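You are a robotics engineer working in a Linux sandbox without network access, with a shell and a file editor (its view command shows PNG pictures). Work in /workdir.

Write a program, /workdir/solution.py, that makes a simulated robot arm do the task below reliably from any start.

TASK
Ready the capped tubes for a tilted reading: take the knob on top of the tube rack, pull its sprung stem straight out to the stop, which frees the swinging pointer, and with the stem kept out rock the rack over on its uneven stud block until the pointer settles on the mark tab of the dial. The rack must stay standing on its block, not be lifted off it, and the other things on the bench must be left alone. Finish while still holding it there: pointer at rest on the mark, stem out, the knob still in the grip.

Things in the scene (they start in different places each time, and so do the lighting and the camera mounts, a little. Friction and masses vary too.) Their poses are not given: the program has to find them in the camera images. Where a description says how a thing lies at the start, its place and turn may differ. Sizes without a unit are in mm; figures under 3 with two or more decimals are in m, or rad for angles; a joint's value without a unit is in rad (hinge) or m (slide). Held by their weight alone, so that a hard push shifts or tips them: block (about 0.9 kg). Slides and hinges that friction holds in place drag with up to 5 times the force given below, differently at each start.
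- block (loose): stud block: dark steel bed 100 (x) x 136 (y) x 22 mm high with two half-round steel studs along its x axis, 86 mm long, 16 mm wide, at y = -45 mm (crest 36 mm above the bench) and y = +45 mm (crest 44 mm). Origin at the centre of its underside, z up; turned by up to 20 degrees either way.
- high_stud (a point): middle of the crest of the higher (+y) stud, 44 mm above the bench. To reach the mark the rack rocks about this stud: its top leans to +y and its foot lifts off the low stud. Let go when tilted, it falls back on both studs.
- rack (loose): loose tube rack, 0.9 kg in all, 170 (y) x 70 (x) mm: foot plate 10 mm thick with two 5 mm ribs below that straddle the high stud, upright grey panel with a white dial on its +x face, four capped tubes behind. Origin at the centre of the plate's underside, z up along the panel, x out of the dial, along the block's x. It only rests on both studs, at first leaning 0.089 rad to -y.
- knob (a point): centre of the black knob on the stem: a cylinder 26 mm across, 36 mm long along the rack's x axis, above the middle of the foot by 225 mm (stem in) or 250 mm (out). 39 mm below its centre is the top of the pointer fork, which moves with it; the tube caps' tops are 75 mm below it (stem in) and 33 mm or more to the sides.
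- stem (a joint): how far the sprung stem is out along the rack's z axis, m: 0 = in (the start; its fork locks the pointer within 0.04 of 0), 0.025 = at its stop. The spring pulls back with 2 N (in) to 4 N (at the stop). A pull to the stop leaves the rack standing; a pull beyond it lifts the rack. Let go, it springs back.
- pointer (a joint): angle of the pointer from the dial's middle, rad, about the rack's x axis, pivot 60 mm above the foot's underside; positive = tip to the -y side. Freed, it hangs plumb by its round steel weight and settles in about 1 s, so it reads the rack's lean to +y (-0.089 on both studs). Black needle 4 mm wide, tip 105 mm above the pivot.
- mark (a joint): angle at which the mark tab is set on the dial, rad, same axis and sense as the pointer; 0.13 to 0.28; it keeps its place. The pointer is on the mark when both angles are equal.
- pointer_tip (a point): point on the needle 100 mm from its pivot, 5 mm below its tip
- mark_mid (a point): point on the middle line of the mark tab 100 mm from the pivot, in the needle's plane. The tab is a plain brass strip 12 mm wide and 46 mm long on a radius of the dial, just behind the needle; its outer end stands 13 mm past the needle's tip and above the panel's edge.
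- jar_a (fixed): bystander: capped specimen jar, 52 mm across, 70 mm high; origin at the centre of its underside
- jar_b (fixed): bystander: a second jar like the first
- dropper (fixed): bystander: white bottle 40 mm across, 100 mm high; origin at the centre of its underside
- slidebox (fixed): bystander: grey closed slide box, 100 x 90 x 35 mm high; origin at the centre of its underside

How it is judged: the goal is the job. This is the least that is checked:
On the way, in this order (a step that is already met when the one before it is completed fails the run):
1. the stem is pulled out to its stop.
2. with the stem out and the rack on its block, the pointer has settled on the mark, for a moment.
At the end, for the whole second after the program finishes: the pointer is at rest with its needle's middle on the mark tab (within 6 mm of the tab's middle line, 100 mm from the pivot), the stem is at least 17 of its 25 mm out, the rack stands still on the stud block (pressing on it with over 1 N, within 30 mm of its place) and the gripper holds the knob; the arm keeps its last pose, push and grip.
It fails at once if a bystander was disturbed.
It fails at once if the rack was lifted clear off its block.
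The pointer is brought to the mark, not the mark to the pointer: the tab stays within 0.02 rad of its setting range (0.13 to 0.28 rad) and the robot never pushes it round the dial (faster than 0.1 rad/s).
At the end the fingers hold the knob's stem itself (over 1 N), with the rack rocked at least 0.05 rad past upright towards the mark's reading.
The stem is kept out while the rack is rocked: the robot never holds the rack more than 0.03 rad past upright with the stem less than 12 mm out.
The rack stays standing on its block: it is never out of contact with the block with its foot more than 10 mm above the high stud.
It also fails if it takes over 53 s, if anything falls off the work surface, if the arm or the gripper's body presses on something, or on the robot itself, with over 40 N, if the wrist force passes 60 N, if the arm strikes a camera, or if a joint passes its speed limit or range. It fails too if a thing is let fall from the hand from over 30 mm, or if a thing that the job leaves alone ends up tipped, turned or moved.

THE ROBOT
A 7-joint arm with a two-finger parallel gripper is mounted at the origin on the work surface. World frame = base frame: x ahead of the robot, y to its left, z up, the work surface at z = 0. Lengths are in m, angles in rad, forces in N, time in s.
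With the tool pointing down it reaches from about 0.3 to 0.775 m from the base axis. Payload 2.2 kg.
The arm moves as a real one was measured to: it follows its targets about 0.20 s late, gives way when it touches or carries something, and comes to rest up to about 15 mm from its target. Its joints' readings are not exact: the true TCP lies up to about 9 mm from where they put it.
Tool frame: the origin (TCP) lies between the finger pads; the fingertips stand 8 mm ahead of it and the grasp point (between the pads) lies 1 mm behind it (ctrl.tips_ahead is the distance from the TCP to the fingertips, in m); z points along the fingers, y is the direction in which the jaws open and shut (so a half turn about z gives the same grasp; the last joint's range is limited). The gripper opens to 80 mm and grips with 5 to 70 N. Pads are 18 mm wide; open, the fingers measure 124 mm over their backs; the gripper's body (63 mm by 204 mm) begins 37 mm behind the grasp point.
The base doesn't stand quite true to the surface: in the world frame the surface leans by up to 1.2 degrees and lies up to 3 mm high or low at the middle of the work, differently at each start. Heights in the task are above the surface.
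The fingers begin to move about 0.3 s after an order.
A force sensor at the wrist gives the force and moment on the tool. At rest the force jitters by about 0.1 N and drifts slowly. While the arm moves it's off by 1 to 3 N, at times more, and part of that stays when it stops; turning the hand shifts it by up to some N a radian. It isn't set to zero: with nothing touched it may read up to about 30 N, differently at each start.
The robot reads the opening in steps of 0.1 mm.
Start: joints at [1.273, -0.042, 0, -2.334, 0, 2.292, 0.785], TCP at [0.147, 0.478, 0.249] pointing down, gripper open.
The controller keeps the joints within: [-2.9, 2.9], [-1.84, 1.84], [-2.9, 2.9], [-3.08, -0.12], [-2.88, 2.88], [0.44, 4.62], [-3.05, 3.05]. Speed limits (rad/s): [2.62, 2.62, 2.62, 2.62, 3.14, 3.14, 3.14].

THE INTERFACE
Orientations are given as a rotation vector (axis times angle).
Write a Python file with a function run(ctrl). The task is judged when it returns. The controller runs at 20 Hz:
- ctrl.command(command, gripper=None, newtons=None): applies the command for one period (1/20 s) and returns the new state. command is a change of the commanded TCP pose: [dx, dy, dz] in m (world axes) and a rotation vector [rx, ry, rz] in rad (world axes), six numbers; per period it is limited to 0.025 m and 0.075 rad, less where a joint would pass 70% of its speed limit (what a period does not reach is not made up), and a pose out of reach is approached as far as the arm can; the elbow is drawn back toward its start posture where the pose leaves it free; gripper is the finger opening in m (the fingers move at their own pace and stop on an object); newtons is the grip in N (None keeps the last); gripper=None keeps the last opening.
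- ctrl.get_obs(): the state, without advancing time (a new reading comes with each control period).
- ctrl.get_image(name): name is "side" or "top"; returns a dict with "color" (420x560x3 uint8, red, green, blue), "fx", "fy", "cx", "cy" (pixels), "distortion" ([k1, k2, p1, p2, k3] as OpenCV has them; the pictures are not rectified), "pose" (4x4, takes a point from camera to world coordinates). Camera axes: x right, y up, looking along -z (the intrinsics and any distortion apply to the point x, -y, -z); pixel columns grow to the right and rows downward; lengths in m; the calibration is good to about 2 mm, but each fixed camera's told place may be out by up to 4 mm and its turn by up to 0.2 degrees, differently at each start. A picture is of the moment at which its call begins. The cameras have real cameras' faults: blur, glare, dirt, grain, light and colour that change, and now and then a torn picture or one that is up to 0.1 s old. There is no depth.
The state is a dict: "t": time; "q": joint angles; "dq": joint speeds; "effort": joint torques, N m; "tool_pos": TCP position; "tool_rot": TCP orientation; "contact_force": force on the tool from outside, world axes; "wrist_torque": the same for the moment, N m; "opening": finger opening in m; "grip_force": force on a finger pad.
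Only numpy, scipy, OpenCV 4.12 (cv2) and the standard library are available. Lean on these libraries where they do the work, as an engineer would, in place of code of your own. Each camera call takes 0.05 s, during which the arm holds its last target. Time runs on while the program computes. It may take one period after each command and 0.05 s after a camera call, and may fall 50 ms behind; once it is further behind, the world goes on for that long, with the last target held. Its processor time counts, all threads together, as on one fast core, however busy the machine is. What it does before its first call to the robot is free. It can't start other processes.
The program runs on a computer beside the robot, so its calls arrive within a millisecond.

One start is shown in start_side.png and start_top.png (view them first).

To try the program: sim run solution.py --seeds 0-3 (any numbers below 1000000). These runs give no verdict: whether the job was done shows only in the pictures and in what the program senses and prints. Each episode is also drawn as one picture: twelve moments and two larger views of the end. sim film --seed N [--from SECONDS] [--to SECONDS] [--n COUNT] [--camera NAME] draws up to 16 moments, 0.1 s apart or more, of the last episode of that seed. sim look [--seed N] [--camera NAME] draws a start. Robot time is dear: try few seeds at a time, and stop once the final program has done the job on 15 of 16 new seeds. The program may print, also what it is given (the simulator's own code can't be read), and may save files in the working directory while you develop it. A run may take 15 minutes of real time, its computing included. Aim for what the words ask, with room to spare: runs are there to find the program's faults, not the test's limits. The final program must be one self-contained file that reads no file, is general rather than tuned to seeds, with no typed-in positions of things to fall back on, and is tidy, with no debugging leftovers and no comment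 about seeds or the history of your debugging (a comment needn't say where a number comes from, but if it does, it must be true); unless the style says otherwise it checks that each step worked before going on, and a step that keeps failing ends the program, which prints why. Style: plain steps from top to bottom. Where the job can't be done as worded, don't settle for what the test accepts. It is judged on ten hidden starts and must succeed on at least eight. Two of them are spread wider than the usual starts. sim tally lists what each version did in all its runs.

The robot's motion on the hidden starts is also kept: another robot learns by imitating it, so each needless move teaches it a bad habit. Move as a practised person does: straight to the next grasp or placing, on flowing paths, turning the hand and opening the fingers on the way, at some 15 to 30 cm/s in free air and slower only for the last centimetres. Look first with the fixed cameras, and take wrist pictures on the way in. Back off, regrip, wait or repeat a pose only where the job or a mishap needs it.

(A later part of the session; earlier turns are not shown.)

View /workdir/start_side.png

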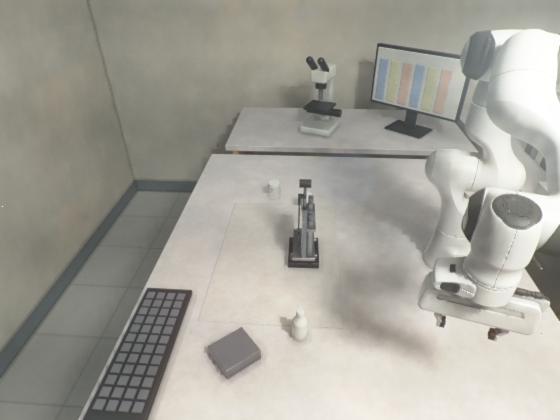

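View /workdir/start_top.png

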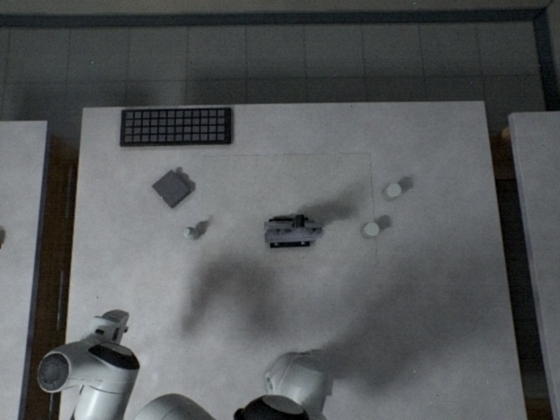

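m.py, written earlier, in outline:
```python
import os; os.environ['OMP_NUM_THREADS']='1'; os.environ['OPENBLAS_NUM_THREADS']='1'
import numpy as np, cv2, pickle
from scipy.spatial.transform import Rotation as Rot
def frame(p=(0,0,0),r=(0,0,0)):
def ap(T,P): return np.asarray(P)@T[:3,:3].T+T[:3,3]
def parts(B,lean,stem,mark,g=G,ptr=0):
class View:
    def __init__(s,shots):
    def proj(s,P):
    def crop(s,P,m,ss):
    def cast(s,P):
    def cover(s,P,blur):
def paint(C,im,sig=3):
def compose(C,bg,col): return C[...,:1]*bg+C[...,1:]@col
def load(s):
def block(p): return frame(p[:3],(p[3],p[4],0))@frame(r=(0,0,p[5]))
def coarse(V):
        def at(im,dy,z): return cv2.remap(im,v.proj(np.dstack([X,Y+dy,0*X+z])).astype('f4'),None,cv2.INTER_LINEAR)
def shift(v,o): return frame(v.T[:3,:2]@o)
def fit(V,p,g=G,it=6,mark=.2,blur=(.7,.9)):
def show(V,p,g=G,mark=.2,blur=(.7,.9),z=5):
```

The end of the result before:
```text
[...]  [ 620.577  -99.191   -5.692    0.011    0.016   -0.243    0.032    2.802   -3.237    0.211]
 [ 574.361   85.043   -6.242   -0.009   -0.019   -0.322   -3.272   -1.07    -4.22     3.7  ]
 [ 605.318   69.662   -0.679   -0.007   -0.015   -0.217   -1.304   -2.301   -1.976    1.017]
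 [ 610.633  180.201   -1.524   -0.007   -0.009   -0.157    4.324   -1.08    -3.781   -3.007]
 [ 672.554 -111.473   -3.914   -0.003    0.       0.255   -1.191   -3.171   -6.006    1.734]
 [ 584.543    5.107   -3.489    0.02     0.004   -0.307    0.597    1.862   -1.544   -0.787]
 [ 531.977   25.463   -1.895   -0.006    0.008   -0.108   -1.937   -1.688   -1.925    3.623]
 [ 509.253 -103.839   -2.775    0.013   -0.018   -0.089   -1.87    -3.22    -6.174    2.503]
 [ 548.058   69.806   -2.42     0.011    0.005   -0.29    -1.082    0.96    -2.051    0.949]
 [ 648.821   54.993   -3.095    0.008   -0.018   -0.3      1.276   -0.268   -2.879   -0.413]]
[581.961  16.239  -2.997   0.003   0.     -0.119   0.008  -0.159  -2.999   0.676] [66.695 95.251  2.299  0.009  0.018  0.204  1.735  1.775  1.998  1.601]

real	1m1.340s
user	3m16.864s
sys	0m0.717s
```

```bash
cd /workdir; mkdir -p runs; python3 - <<'E'
import numpy as np,pickle
P=np.load('poses.npy'); pickle.dump({round(float(pickle.load(open('data/s%02d.pkl'%s,'rb'))['top'][0]['pose'][0,3]),5):(s,P[s].tolist()) for s in range(20)},open('known.pkl','wb'))
E
cat > e1.py <<'E'
import numpy as np, pickle
from scipy.spatial.transform import Rotation as Rot
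def run(ctrl):
    s,p=pickle.load(open('known.pkl','rb'))[round(float(ctrl.get_image('top')['pose'][0,3]),5)]
    p=np.array(p); RB=Rot.from_rotvec([p[3],p[4],0])*Rot.from_rotvec([0,0,p[5]])
    def knob(l,st): return (p[:3]+RB.apply(np.array([0,45,36])+Rot.from_rotvec([-l,0,0]).apply([0,-45.18,233+st])))/1000
    def hand(b): return RB*Rot.from_rotvec([-b,0,0])*Rot.from_matrix([[0,1,0],[1,0,0],[0,0,-1]])
    o=ctrl.get_obs(); c=[o['tool_pos'].copy(),Rot.from_rotvec(o['tool_rot'])]; L=[]; I={}
    def go(P,R,tag,**k):
        o=ctrl.command(np.r_[P-c[0],(R*c[1].inv()).as_rotvec()],**k); c[:]=P,R; L.append((tag,P,R.as_rotvec(),o)); return o
    def pics(tag,n=4): I[tag]=({k:[ctrl.get_image(k) for _ in range(n)] for k in('side','top')},ctrl.get_obs())
    def mj(n): t=np.arange(1,n+1)/n; return t**3*(10-15*t+6*t*t)
    p0,R0=c; K=knob(-.089,0); R1=hand(.2); V=K+RB.apply([0,.08,.12])
    for u in mj(70): go((1-u)**2*p0+2*u*(1-u)*V+u*u*K,Rot.from_rotvec((R1*R0.inv()).as_rotvec()*min(1,u*1.1))*R0,'app')
    for i in range(15): o=go(K,R1,'rest')
    off=np.zeros(3)
    for i in range(25): off+=.15*(K-o['tool_pos']); o=go(K+off,R1,'int')
    pics('open')
    for i in range(30): go(K+off,R1,'close',gripper=0,newtons=20)
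    pics('closed')
    for u in np.linspace(0,1,50): go(knob(-.089,30*u)+off,R1,'pull')
    for i in range(10): go(c[0],R1,'pulled')
    pics('pulled')
    for u in mj(50): go(knob(-.089+.29*u,30)+off,hand(.2+.29*u),'rock')
    for i in range(20): go(c[0],c[1],'rocked')
    pics('end',8)
    pickle.dump((L,I,p),open('runs/e1_%d.pkl'%s,'wb'))
E
sim run e1.py --seeds 0,2
cat > l1.py <<'E'
from m import *
import sys
np.set_printoptions(precision=1,suppress=True,linewidth=200,floatmode='fixed',sign=' ')
rows=[]
for s in sys.argv[2:]:
    L,I,p=pickle.load(open('runs/%s_%s.pkl'%(sys.argv[1],s),'rb')); B=block(p); RB=B[:3,:3]; K=ap(parts(B,-.089,0,0)[1],[0,0,225]); f0=[l for l in L if l[0]=='int'][-1][3]['contact_force']
    for i,(t,P,R,o) in enumerate(L):
        if i%4==0: print('%-7s %.2f'%(t,o['t']),'cmd',(P*1e3-K)@RB,'pos',(o['tool_pos']*1e3-K)@RB,'rot',(Rot.from_rotvec(o['tool_rot'])*Rot.from_rotvec(R).inv()).as_rotvec()@RB*1e3,'F',(o['contact_force']-f0)@RB,'%.1f %.1f'%(o['opening']*1e3,o['grip_force']))
    for n in('side','top'):
        r=[]
        for t in I:
            v=View(I[t][0][n]); u,w=v.proj(K-[0,0,50]).astype(int); cr=v.full[w-55:w+55,u-55:u+55]
            r.append(cv2.resize((cr/np.percentile(cr.reshape(-1,3),90,axis=0)*230).clip(0,255).astype('u1'),None,fx=4.2,fy=4.2,interpolation=cv2.INTER_CUBIC))
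        rows.append(np.hstack(r))
cv2.imwrite('a.png',np.vstack(rows)[...,::-1])
E
python3 l1.py e1 0 2
```

View /workdir/a.png

```text
seed 0: ran (16.85 s)
  peaks (forces smoothed over 0.04 s; joint_speed as a share of its limit): {'wrist_N': 4.75, 'joint_speed': 0.31}
seed 2: ran (16.85 s)
  peaks (forces smoothed over 0.04 s; joint_speed as a share of its limit): {'wrist_N': 4.56, 'joint_speed': 0.28}
seed 0 drawn, picture: /workdir/pics/film_22_0.png
seed 2 drawn, picture: /workdir/pics/film_22_2.png
2 run
app     0.10 cmd [-667.5  297.7  -26.2] pos [-667.5  297.7  -26.2] rot [ 0.0  0.0 -0.0] F [ 0.1  0.0  0.1] 80.5 0.0
app     0.30 cmd [-663.2  296.3  -25.3] pos [-667.5  297.7  -26.2] rot [ 0.7 -0.1  0.1] F [-0.0  0.1  0.0] 80.5 0.0
app     0.50 cmd [-644.5  290.2  -21.2] pos [-664.1  297.9  -26.2] rot [ 3.9 -0.1 -5.6] F [-0.7  0.1  0.2] 80.5 0.0
app     0.70 cmd [-605.6  277.3  -12.9] pos [-644.7  296.2  -25.8] rot [  6.1   0.2 -11.5] F [-1.9  0.1 -0.2] 80.5 0.0
app     0.90 cmd [-545.3  257.1   -0.6] pos [-602.1  286.1  -19.2] rot [  6.5   4.1 -15.8] F [-1.5 -0.6 -0.9] 80.5 0.0
app     1.10 cmd [-467.5  230.4   14.4] pos [-537.0  266.0   -5.4] rot [ 11.6   4.5 -18.4] F [-0.5  0.6 -0.7] 80.5 0.0
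app     1.30 cmd [-379.1  198.8   29.7] pos [-457.0  233.5    9.1] rot [ 22.1   4.0 -19.6] F [-2.3 -0.7 -0.7] 80.5 0.0
app     1.50 cmd [-288.6  164.8   42.7] pos [-371.9  194.3   26.4] rot [ 39.3   4.6 -19.6] F [ 0.1  2.1 -0.2] 80.5 0.0
app     1.70 cmd [-204.5  130.7   51.3] pos [-287.5  154.3   45.3] rot [ 58.3  -1.5 -18.0] F [ 0.1  0.3  0.1] 80.5 0.0
app     1.90 cmd [-133.1   98.9   54.1] pos [-207.1  115.9   56.4] rot [ 48.5 -21.8 -11.6] F [ 1.4 -0.3  0.3] 80.5 0.0
app     2.10 cmd [-78.3  70.9  51.0] pos [-139.2   84.5   58.7] rot [ 34.8 -28.7  -8.7] F [ 0.0  0.0  1.5] 80.5 0.0
app     2.30 cmd [-40.5  47.8  43.0] pos [-85.2  58.1  53.5] rot [ 22.5 -28.0  -8.3] F [ 0.1  1.3  1.1] 80.5 0.0
app     2.50 cmd [-17.8  29.8  32.1] pos [-46.8  37.1  43.0] rot [ 10.5 -25.6  -7.4] F [ 0.1 -0.3 -0.7] 80.5 0.0
app     2.70 cmd [-6.2 16.7 20.6] pos [-23.1  22.3  29.9] rot [  5.1 -21.6  -7.7] F [ 0.1  0.7 -1.2] 80.5 0.0
app     2.90 cmd [-1.5  7.9 10.8] pos [-11.2  12.3  17.3] rot [ -1.8 -12.1 -12.8] F [ 1.0 -0.2 -0.0] 80.5 0.0
app     3.10 cmd [-0.2  2.8  4.1] pos [-7.8  5.5  7.8] rot [ -1.6   1.9 -17.6] F [ 0.5  1.0 -0.2] 80.5 0.0
app     3.30 cmd [-0.0  0.5  0.8] pos [-6.7  2.2  2.7] rot [  4.4  10.5 -21.4] F [ 0.2 -0.1 -0.4] 80.5 0.0
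app     3.50 cmd [-0.0  0.0  0.0] pos [-5.9  1.4  0.3] rot [  9.9  13.0 -21.1] F [-0.1  0.4 -0.4] 80.5 0.0
rest    3.70 cmd [-0.0  0.0 -0.0] pos [-5.5  1.1 -1.1] rot [ 10.4  14.5 -16.5] F [-0.1  0.0 -0.3] 80.5 0.0
rest    3.90 cmd [-0.0  0.0 -0.0] pos [-5.3  1.1 -2.4] rot [ 10.1  16.1 -11.5] F [ 0.2 -0.1 -0.6] 80.5 0.0
rest    4.10 cmd [-0.0  0.0 -0.0] pos [-5.1  0.9 -3.5] rot [ 9.9 17.5 -7.1] F [-0.0  0.1 -0.2] 80.5 0.0
rest    4.30 cmd [-0.0  0.0 -0.0] pos [-4.9  0.7 -4.3] rot [ 9.8 18.8 -3.2] F [ 0.2  0.3 -0.2] 80.5 0.0
int     4.50 cmd [ 2.8 -0.4  2.6] pos [-4.2  0.6 -4.1] rot [ 10.4  18.5   0.3] F [ 0.1  0.2 -0.6] 80.5 0.0
int     4.70 cmd [ 4.8 -0.8  4.5] pos [-1.6  0.5 -1.3] rot [ 13.4  12.8   2.3] F [-0.1 -0.2 -0.1] 80.5 0.0
int     4.90 cmd [ 5.2 -0.9  4.7] pos [ 0.7  0.1  1.1] rot [ 16.2   8.0   3.8] F [ 0.2  0.1 -0.3] 80.5 0.0
int     5.10 cmd [ 4.6 -0.9  3.9] pos [ 1.2 -0.1  1.3] rot [ 16.9   7.7   6.2] F [-0.3  0.0 -0.7] 80.5 0.0
int     5.30 cmd [ 3.9 -0.9  3.2] pos [ 1.1  0.1  0.8] rot [ 16.6   8.7   8.6] F [ 0.1  0.1 -0.5] 80.5 0.0
int     5.50 cmd [ 3.2 -1.1  2.9] pos [ 1.0  0.4  0.3] rot [ 16.1   9.0   9.0] F [-0.2 -0.2 -0.4] 80.5 0.0
close   6.10 cmd [ 3.1 -1.1  2.8] pos [ 1.0  0.4 -0.2] rot [ 15.7   9.4   8.8] F [-0.0  0.3 -0.2] 80.5 0.0
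close   6.30 cmd [ 3.1 -1.1  2.8] pos [ 1.0  0.5 -0.4] rot [ 15.3   9.5   8.9] F [-0.0 -0.0 -0.4] 78.3 0.0
close   6.50 cmd [ 3.1 -1.1  2.8] pos [ 1.0  0.4 -0.7] rot [ 15.2   9.8   8.8] F [ 0.0  0.2 -0.4] 59.8 0.0
close   6.70 cmd [ 3.1 -1.1  2.8] pos [ 1.1  0.3 -1.0] rot [ 15.1  10.0   8.8] F [ 1.4  0.6  0.0] 39.8 0.4
close   6.90 cmd [ 3.1 -1.1  2.8] pos [ 1.4 -0.0 -1.0] rot [ 15.0   9.6   8.3] F [ 0.8  0.3  0.3] 36.0 19.8
close   7.10 cmd [ 3.1 -1.1  2.8] pos [ 1.5 -0.0 -1.0] rot [ 14.7   9.3   8.5] F [ 0.6  0.5  0.3] 36.0 19.8
close   7.30 cmd [ 3.1 -1.1  2.8] pos [ 1.6  0.0 -1.0] rot [ 14.8   9.1   8.6] F [ 0.5  0.3  0.4] 36.0 19.8
pull    7.90 cmd [ 3.1 -1.1  2.8] pos [ 1.8  0.0 -1.0] rot [ 15.1   9.0   8.7] F [ 0.3  0.3  0.6] 36.0 19.7
pull    8.10 cmd [ 3.1 -1.4  5.3] pos [ 1.8  0.0 -1.0] rot [ 15.1   8.8   8.9] F [ 0.3  0.5  0.4] 36.0 19.7
pull    8.30 cmd [ 3.1 -1.6  7.7] pos [ 1.9  0.1 -0.9] rot [ 15.7   8.8   9.0] F [ 0.2  0.3 -0.7] 36.0 19.7
pull    8.50 cmd [ 3.1 -1.8 10.1] pos [ 2.0  0.1 -0.9] rot [ 16.3   8.8   9.2] F [-0.1  0.3 -1.4] 36.0 19.7
pull    8.70 cmd [ 3.1 -2.0 12.6] pos [ 2.1  0.1 -0.8] rot [ 16.8   9.1   9.2] F [-0.1  0.2 -2.6] 36.0 19.8
pull    8.90 cmd [ 3.1 -2.2 15.0] pos [ 2.1  0.0 -0.4] rot [ 16.8   9.7   9.2] F [-0.2  0.1 -3.3] 36.0 19.8
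pull    9.10 cmd [ 3.1 -2.4 17.4] pos [ 2.3 -0.1  1.1] rot [ 16.3  10.7   8.9] F [-0.7 -0.2 -3.3] 36.0 19.8
pull    9.30 cmd [ 3.1 -2.7 19.9] pos [ 2.4 -0.3  2.8] rot [ 15.6  11.8   8.6] F [-0.5 -0.3 -3.4] 36.0 19.8
pull    9.50 cmd [ 3.1 -2.9 22.3] pos [ 2.5 -0.5  4.8] rot [ 15.3  12.2   8.3] F [-0.7 -0.2 -3.7] 36.0 19.8
pull    9.70 cmd [ 3.1 -3.1 24.8] pos [ 2.4 -0.7  7.0] rot [ 15.1  12.4   8.0] F [-0.5 -0.4 -3.8] 36.0 19.8
pull    9.90 cmd [ 3.1 -3.3 27.2] pos [ 2.4 -0.9  9.1] rot [ 15.0  12.7   7.7] F [-0.9 -0.2 -4.0] 36.0 19.8
pull    10.10 cmd [ 3.1 -3.5 29.6] pos [ 2.4 -1.1 11.2] rot [ 14.7  12.9   7.3] F [-0.5 -0.1 -3.9] 36.0 19.8
pull    10.30 cmd [ 3.1 -3.8 32.1] pos [ 2.4 -1.3 13.2] rot [ 14.5  13.1   6.9] F [-0.4 -0.5 -4.1] 36.0 19.8
pulled  10.50 cmd [ 3.1 -3.8 32.7] pos [ 2.4 -1.5 15.3] rot [ 14.4  13.2   6.4] F [-0.6 -0.1 -4.0] 36.0 19.8
pulled  10.70 cmd [ 3.1 -3.8 32.7] pos [ 2.4 -1.6 15.9] rot [ 14.6  13.3   6.4] F [-0.5 -0.0 -4.2] 36.0 19.8
rock    11.30 cmd [ 3.1 -3.8 32.7] pos [ 2.5 -1.6 15.9] rot [ 14.7  13.5   6.8] F [-0.7 -0.1 -4.2] 36.0 19.8
rock    11.50 cmd [ 3.1 -3.2 32.9] pos [ 2.4 -1.6 15.9] rot [ 17.0  13.5   7.0] F [-0.7 -0.1 -4.6] 36.0 19.9
rock    11.70 cmd [ 3.1 -0.5 33.5] pos [ 2.4 -1.5 16.3] rot [ 24.4  13.5   8.8] F [-0.3 -0.7 -4.5] 36.0 19.9
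rock    11.90 cmd [  3.1   4.8  34.8] pos [ 2.1 -0.6 18.3] rot [ 36.9  12.8   9.2] F [ 1.0 -0.7 -4.9] 36.0 19.9
rock    12.10 cmd [  3.1  12.8  36.5] pos [  1.0   2.6  22.4] rot [ 52.4  10.6   8.2] F [ 1.1 -0.8 -5.3] 36.0 20.0
rock    12.30 cmd [  3.1  22.9  38.3] pos [-0.7 10.2 26.0] rot [ 63.0  10.3   8.5] F [ 0.4 -0.5 -5.3] 36.0 20.0
rock    12.50 cmd [  3.1  34.2  39.9] pos [-2.5 21.3 27.7] rot [ 68.6  13.9   9.7] F [ 0.2  0.2 -4.9] 36.0 20.0
rock    12.70 cmd [  3.1  45.5  40.9] pos [-3.3 33.4 29.1] rot [ 71.1  16.0   9.9] F [ 0.6 -1.7 -4.8] 36.0 20.1
rock    12.90 cmd [  3.1  55.8  41.5] pos [-3.2 44.2 30.2] rot [ 67.9  17.0   8.9] F [ 0.3 -1.0 -5.2] 36.0 20.1
rock    13.10 cmd [  3.1  64.0  41.6] pos [-2.9 54.0 30.5] rot [ 60.4  18.4   7.7] F [ 0.3 -0.2 -5.1] 36.0 20.1
rock    13.30 cmd [  3.1  69.4  41.6] pos [-2.5 61.9 30.3] rot [ 50.3  19.7   6.7] F [ 0.7 -1.2 -5.3] 36.0 20.0
rock    13.50 cmd [  3.1  72.1  41.5] pos [-1.8 67.3 29.9] rot [ 39.8  21.2   5.8] F [-0.7 -0.9 -4.8] 36.0 20.0
rock    13.70 cmd [  3.1  72.8  41.5] pos [-1.1 69.9 29.6] rot [ 31.5  22.4   4.6] F [-0.3 -1.4 -4.9] 36.0 19.9
rocked  13.90 cmd [  3.1  72.8  41.5] pos [-0.7 70.4 29.5] rot [ 26.3  22.5   3.2] F [-0.8 -1.3 -4.6] 36.0 19.9
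rocked  14.10 cmd [  3.1  72.8  41.5] pos [-0.6 70.2 29.6] rot [ 23.4  22.0   2.5] F [-1.2 -1.0 -4.5] 36.0 19.9
rocked  14.30 cmd [  3.1  72.8  41.5] pos [-0.6 70.2 29.6] rot [ 21.1  21.3   2.4] F [-1.1 -0.9 -4.8] 36.0 19.8
rocked  14.50 cmd [  3.1  72.8  41.5] pos [-0.7 70.2 29.6] rot [ 19.0  20.6   2.4] F [-1.2 -0.9 -4.9] 36.0 19.8
rocked  14.70 cmd [  3.1  72.8  41.5] pos [-0.7 70.1 29.6] rot [ 17.1  20.0   2.3] F [-1.1 -1.1 -4.9] 36.0 19.8
app     0.10 cmd [-445.0  537.1  -16.4] pos [-445.0  537.1  -16.4] rot [ 0.0 -0.0  0.0] F [ 0.1  0.1 -0.3] 80.5 0.0
app     0.30 cmd [-442.1  534.1  -15.5] pos [-445.0  537.1  -16.4] rot [ 0.7 -0.0 -0.0] F [ 0.1  0.1 -0.1] 80.5 0.0
app     0.50 cmd [-429.7  521.4  -11.8] pos [-443.0  536.5  -17.0] rot [ 2.3  0.0 -4.3] F [-0.4  0.2 -0.1] 80.5 0.0
app     0.70 cmd [-403.7  494.5   -4.0] pos [-430.2  528.6  -18.0] rot [  1.6   0.9 -13.1] F [ 0.3  1.5 -0.0] 80.5 0.0
app     0.90 cmd [-363.6  452.7    7.4] pos [-401.3  505.3  -11.9] rot [ -1.1   6.0 -18.8] F [ 0.7 -0.3  0.1] 80.5 0.0
app     1.10 cmd [-311.7  398.1   21.2] pos [-355.9  465.1    1.1] rot [ -3.3   5.7 -22.4] F [ 0.0  0.5  0.5] 80.5 0.0
app     1.30 cmd [-252.8  334.8   35.2] pos [-298.4  408.8   17.2] rot [ -4.5   4.9 -25.6] F [ 1.0 -1.7 -0.9] 80.5 0.0
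app     1.50 cmd [-192.4  268.3   46.9] pos [-236.5  341.1   33.4] rot [  1.0   6.4 -28.2] F [ 1.6 -0.5 -1.6] 80.5 0.0
app     1.70 cmd [-136.3  204.1   54.3] pos [-177.9  269.7   46.4] rot [ 16.0   5.8 -28.5] F [ 1.4 -0.7 -0.9] 80.5 0.0
app     1.90 cmd [-88.7 146.6  56.0] pos [-129.8  202.1   50.5] rot [ 35.3   1.3 -25.7] F [-0.1 -1.2  2.2] 80.5 0.0
app     2.10 cmd [-52.2  99.0  52.1] pos [-92.6 143.6  54.4] rot [ 49.3  -0.7 -22.8] F [ 1.0  0.2 -0.9] 80.5 0.0
app     2.30 cmd [-27.0  62.3  43.6] pos [-61.9  97.6  53.7] rot [ 53.9  -0.3 -22.2] F [ 1.6  0.0  0.2] 80.5 0.0
app     2.50 cmd [-11.8  36.1  32.3] pos [-37.5  63.9  45.0] rot [ 49.4  -1.5 -20.9] F [ 0.4 -0.5 -0.1] 80.5 0.0
app     2.70 cmd [-4.1 18.9 20.7] pos [-21.2  38.8  32.5] rot [ 37.1  -0.6 -19.2] F [-0.0 -0.6 -0.3] 80.5 0.0
app     2.90 cmd [-1.0  8.5 10.8] pos [-12.0  20.5  19.8] rot [ 17.9   1.5 -17.5] F [-0.8  0.6 -0.8] 80.5 0.0
app     3.10 cmd [-0.1  2.9  4.1] pos [-7.3  9.2 10.6] rot [  1.3   1.7 -13.7] F [ 0.3  0.3 -0.6] 80.5 0.0
app     3.30 cmd [-0.0  0.5  0.8] pos [-4.5  2.6  5.2] rot [-12.0   1.5 -10.1] F [ 0.6 -0.5  0.1] 80.5 0.0
app     3.50 cmd [-0.0  0.0  0.0] pos [-3.3 -0.1  2.4] rot [-18.6   2.3  -8.5] F [ 0.2 -0.0  0.1] 80.5 0.0
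rest    3.70 cmd [-0.0  0.0  0.0] pos [-2.9 -0.5  1.7] rot [-20.2   3.0  -8.2] F [ 0.2 -0.1  0.2] 80.5 0.0
rest    3.90 cmd [-0.0  0.0  0.0] pos [-2.7 -0.5  1.8] rot [-20.7   3.2  -8.1] F [ 0.2 -0.0  0.3] 80.5 0.0
rest    4.10 cmd [-0.0  0.0  0.0] pos [-2.6 -0.5  1.9] rot [-21.0   3.3  -8.2] F [ 0.3 -0.1  0.2] 80.5 0.0
rest    4.30 cmd [-0.0  0.0  0.0] pos [-2.5 -0.5  1.9] rot [-21.4   3.6  -8.2] F [ 0.4 -0.1  0.2] 80.5 0.0
int     4.50 cmd [ 1.5  0.3 -1.1] pos [-2.3 -0.5  1.8] rot [-21.4   3.5  -8.2] F [-0.0  0.5  0.6] 80.5 0.0
int     4.70 cmd [ 2.7  0.5 -2.0] pos [-1.7 -0.1  0.7] rot [-21.0   3.1  -8.0] F [ 0.3 -0.1  0.6] 80.5 0.0
int     4.90 cmd [ 3.6  0.5 -2.0] pos [-1.1  0.2 -0.8] rot [-20.9   3.5  -7.9] F [ 0.3  0.1 -0.1] 80.5 0.0
int     5.10 cmd [ 4.2  0.4 -1.4] pos [-0.8  0.2 -1.4] rot [-20.8   3.9  -7.8] F [ 0.5  0.1 -0.2] 80.5 0.0
int     5.30 cmd [ 4.6  0.3 -0.6] pos [-0.8  0.1 -1.2] rot [-20.6   3.9  -7.8] F [ 0.1  0.2 -0.2] 80.5 0.0
int     5.50 cmd [ 5.1  0.3  0.1] pos [-0.9  0.0 -0.8] rot [-20.4   3.9  -7.7] F [-0.2 -0.0 -0.0] 80.5 0.0
close   6.10 cmd [ 5.3  0.3  0.2] pos [-0.8  0.0 -0.4] rot [-20.4   3.8  -7.6] F [ 0.1  0.2  0.1] 80.5 0.0
close   6.30 cmd [ 5.3  0.3  0.2] pos [-0.8  0.1 -0.2] rot [-20.4   3.7  -7.6] F [ 0.4  0.1 -0.0] 78.3 0.0
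close   6.50 cmd [ 5.3  0.3  0.2] pos [-0.8  0.0  0.0] rot [-20.6   3.6  -7.7] F [ 0.1 -0.2 -0.1] 59.8 0.0
close   6.70 cmd [ 5.3  0.3  0.2] pos [-0.7 -0.0  0.1] rot [-20.8   3.6  -7.7] F [ 0.2 -0.0  0.0] 39.8 0.0
close   6.90 cmd [ 5.3  0.3  0.2] pos [-0.1 -0.1  0.1] rot [-20.7   2.1  -7.5] F [ 0.6  0.0  0.2] 36.0 19.9
close   7.10 cmd [ 5.3  0.3  0.2] pos [-0.1 -0.1  0.1] rot [-21.0   2.5  -7.6] F [ 0.7  0.0 -0.0] 36.0 19.9
close   7.30 cmd [ 5.3  0.3  0.2] pos [-0.1 -0.1  0.1] rot [-21.1   2.6  -7.6] F [ 0.8  0.1  0.0] 36.0 19.9
pull    7.90 cmd [ 5.3  0.3  0.2] pos [-0.1 -0.1  0.1] rot [-21.3   2.8  -7.5] F [ 0.4  0.1 -0.1] 36.0 19.9
pull    8.10 cmd [ 5.3  0.1  2.6] pos [-0.1 -0.1  0.1] rot [-21.1   2.9  -7.6] F [ 0.9  0.0 -0.4] 36.0 19.9
pull    8.30 cmd [ 5.3 -0.2  5.1] pos [-0.1 -0.2  0.2] rot [-20.3   3.2  -7.8] F [ 0.8  0.2 -2.0] 36.0 19.9
pull    8.50 cmd [ 5.3 -0.4  7.5] pos [-0.1 -0.2  0.3] rot [-19.5   3.3  -7.9] F [ 1.0  0.1 -2.9] 36.0 19.9
pull    8.70 cmd [ 5.3 -0.6 10.0] pos [ 0.2 -0.2  0.7] rot [-18.4   3.0  -7.7] F [ 0.2  0.1 -2.8] 36.0 19.9
pull    8.90 cmd [ 5.3 -0.8 12.4] pos [ 0.4 -0.4  1.1] rot [-17.5   2.9  -6.8] F [-0.4  0.3 -3.0] 36.0 19.9
pull    9.10 cmd [ 5.3 -1.0 14.8] pos [ 1.0 -0.7  1.7] rot [-16.8   2.2  -5.1] F [-0.9  0.1 -3.1] 36.0 19.9
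pull    9.30 cmd [ 5.3 -1.3 17.3] pos [ 1.6 -1.2  3.0] rot [-16.7   2.5  -4.6] F [-0.7 -0.2 -3.4] 36.0 19.9
pull    9.50 cmd [ 5.3 -1.5 19.7] pos [ 2.3 -1.6  4.5] rot [-16.8   3.4  -4.7] F [-0.9 -0.4 -3.5] 36.0 19.9
pull    9.70 cmd [ 5.3 -1.7 22.1] pos [ 3.0 -2.0  6.2] rot [-16.9   4.3  -5.0] F [-0.6 -0.3 -3.2] 36.0 19.9
pull    9.90 cmd [ 5.3 -1.9 24.6] pos [ 3.6 -2.3  7.8] rot [-16.9   5.3  -5.3] F [-1.0 -0.3 -3.7] 36.0 19.9
pull    10.10 cmd [ 5.3 -2.1 27.0] pos [ 4.1 -2.6  9.6] rot [-16.9   6.0  -5.5] F [-0.7 -0.3 -4.1] 36.0 19.9
pull    10.30 cmd [ 5.3 -2.3 29.5] pos [ 4.2 -2.8 11.8] rot [-16.9   6.4  -5.6] F [-0.5 -0.4 -4.4] 36.0 19.9
pulled  10.50 cmd [ 5.3 -2.4 30.1] pos [ 4.2 -3.1 13.9] rot [-16.9   6.5  -5.7] F [-1.0 -0.3 -4.0] 36.0 19.9
pulled  10.70 cmd [ 5.3 -2.4 30.1] pos [ 4.1 -3.1 14.6] rot [-16.8   6.3  -5.7] F [-0.6 -0.1 -4.2] 36.0 19.9
rock    11.30 cmd [ 5.3 -2.4 30.1] pos [ 4.1 -3.1 14.6] rot [-16.9   6.5  -5.8] F [-0.7 -0.3 -4.2] 36.0 19.9
rock    11.50 cmd [ 5.3 -1.8 30.2] pos [ 4.1 -3.1 14.6] rot [-14.6   6.5  -5.7] F [-0.7 -0.6 -4.2] 36.0 19.9
rock    11.70 cmd [  5.3   0.9  30.9] pos [ 4.1 -2.8 14.7] rot [-5.4  6.6 -5.1] F [-0.6 -1.2 -4.4] 36.0 19.9
rock    11.90 cmd [  5.3   6.2  32.2] pos [ 4.6 -0.5 15.4] rot [12.8  7.3 -0.1] F [-0.2 -1.7 -3.7] 36.0 20.0
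rock    12.10 cmd [  5.3  14.2  33.9] pos [  5.4   5.9  17.1] rot [ 38.8   8.4   8.2] F [-0.0 -1.2 -4.4] 36.0 20.0
rock    12.30 cmd [  5.3  24.3  35.7] pos [  5.6  15.2  19.3] rot [ 59.0   8.9   6.5] F [ 0.8 -2.0 -3.9] 36.0 20.0
rock    12.50 cmd [  5.3  35.6  37.2] pos [  5.3  24.5  21.5] rot [ 64.8   8.5   4.8] F [ 1.4 -2.9 -4.4] 36.0 20.0
rock    12.70 cmd [  5.3  47.0  38.3] pos [  4.6  34.6  24.1] rot [ 65.6   6.7   3.1] F [ 1.3 -2.5 -3.4] 36.0 20.0
rock    12.90 cmd [  5.3  57.2  38.8] pos [  3.3  45.7  27.1] rot [ 62.2   3.5   2.9] F [ 0.7 -1.3 -4.4] 36.0 20.0
rock    13.10 cmd [  5.3  65.4  39.0] pos [  1.3  55.7  29.2] rot [ 55.2   1.9   3.4] F [ 1.5 -1.0 -4.3] 36.0 20.0
rock    13.30 cmd [  5.3  70.8  38.9] pos [  0.7  63.4  29.8] rot [ 46.2   1.4   3.5] F [ 0.5 -0.9 -3.9] 36.0 20.0
rock    13.50 cmd [  5.3  73.6  38.9] pos [  0.9  68.2  29.8] rot [ 36.9   2.3   2.7] F [ 0.9 -1.6 -4.0] 36.0 20.0
rock    13.70 cmd [  5.3  74.2  38.9] pos [  1.0  70.7  29.6] rot [ 29.6   3.1   1.9] F [ 1.0 -1.8 -4.2] 36.0 20.0
rocked  13.90 cmd [  5.3  74.2  38.9] pos [  1.1  71.6  29.5] rot [ 26.0   3.4   1.8] F [ 1.1 -1.5 -4.0] 36.0 20.0
rocked  14.10 cmd [  5.3  74.2  38.9] pos [  1.1  72.2  29.5] rot [ 24.5   3.3   2.0] F [ 1.2 -1.7 -4.2] 36.0 20.0
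rocked  14.30 cmd [  5.3  74.2  38.9] pos [  1.0  72.4  29.5] rot [ 24.0   3.2   2.1] F [ 1.1 -1.5 -4.2] 36.0 20.0
rocked  14.50 cmd [  5.3  74.2  38.9] pos [  1.1  72.3  29.5] rot [ 24.0   3.2   2.1] F [ 1.0 -1.8 -4.3] 36.0 20.0
rocked  14.70 cmd [  5.3  74.2  38.9] pos [  1.1  72.3  29.5] rot [ 24.1   3.3   2.1] F [ 1.0 -1.5 -4.2] 36.0 20.0
```

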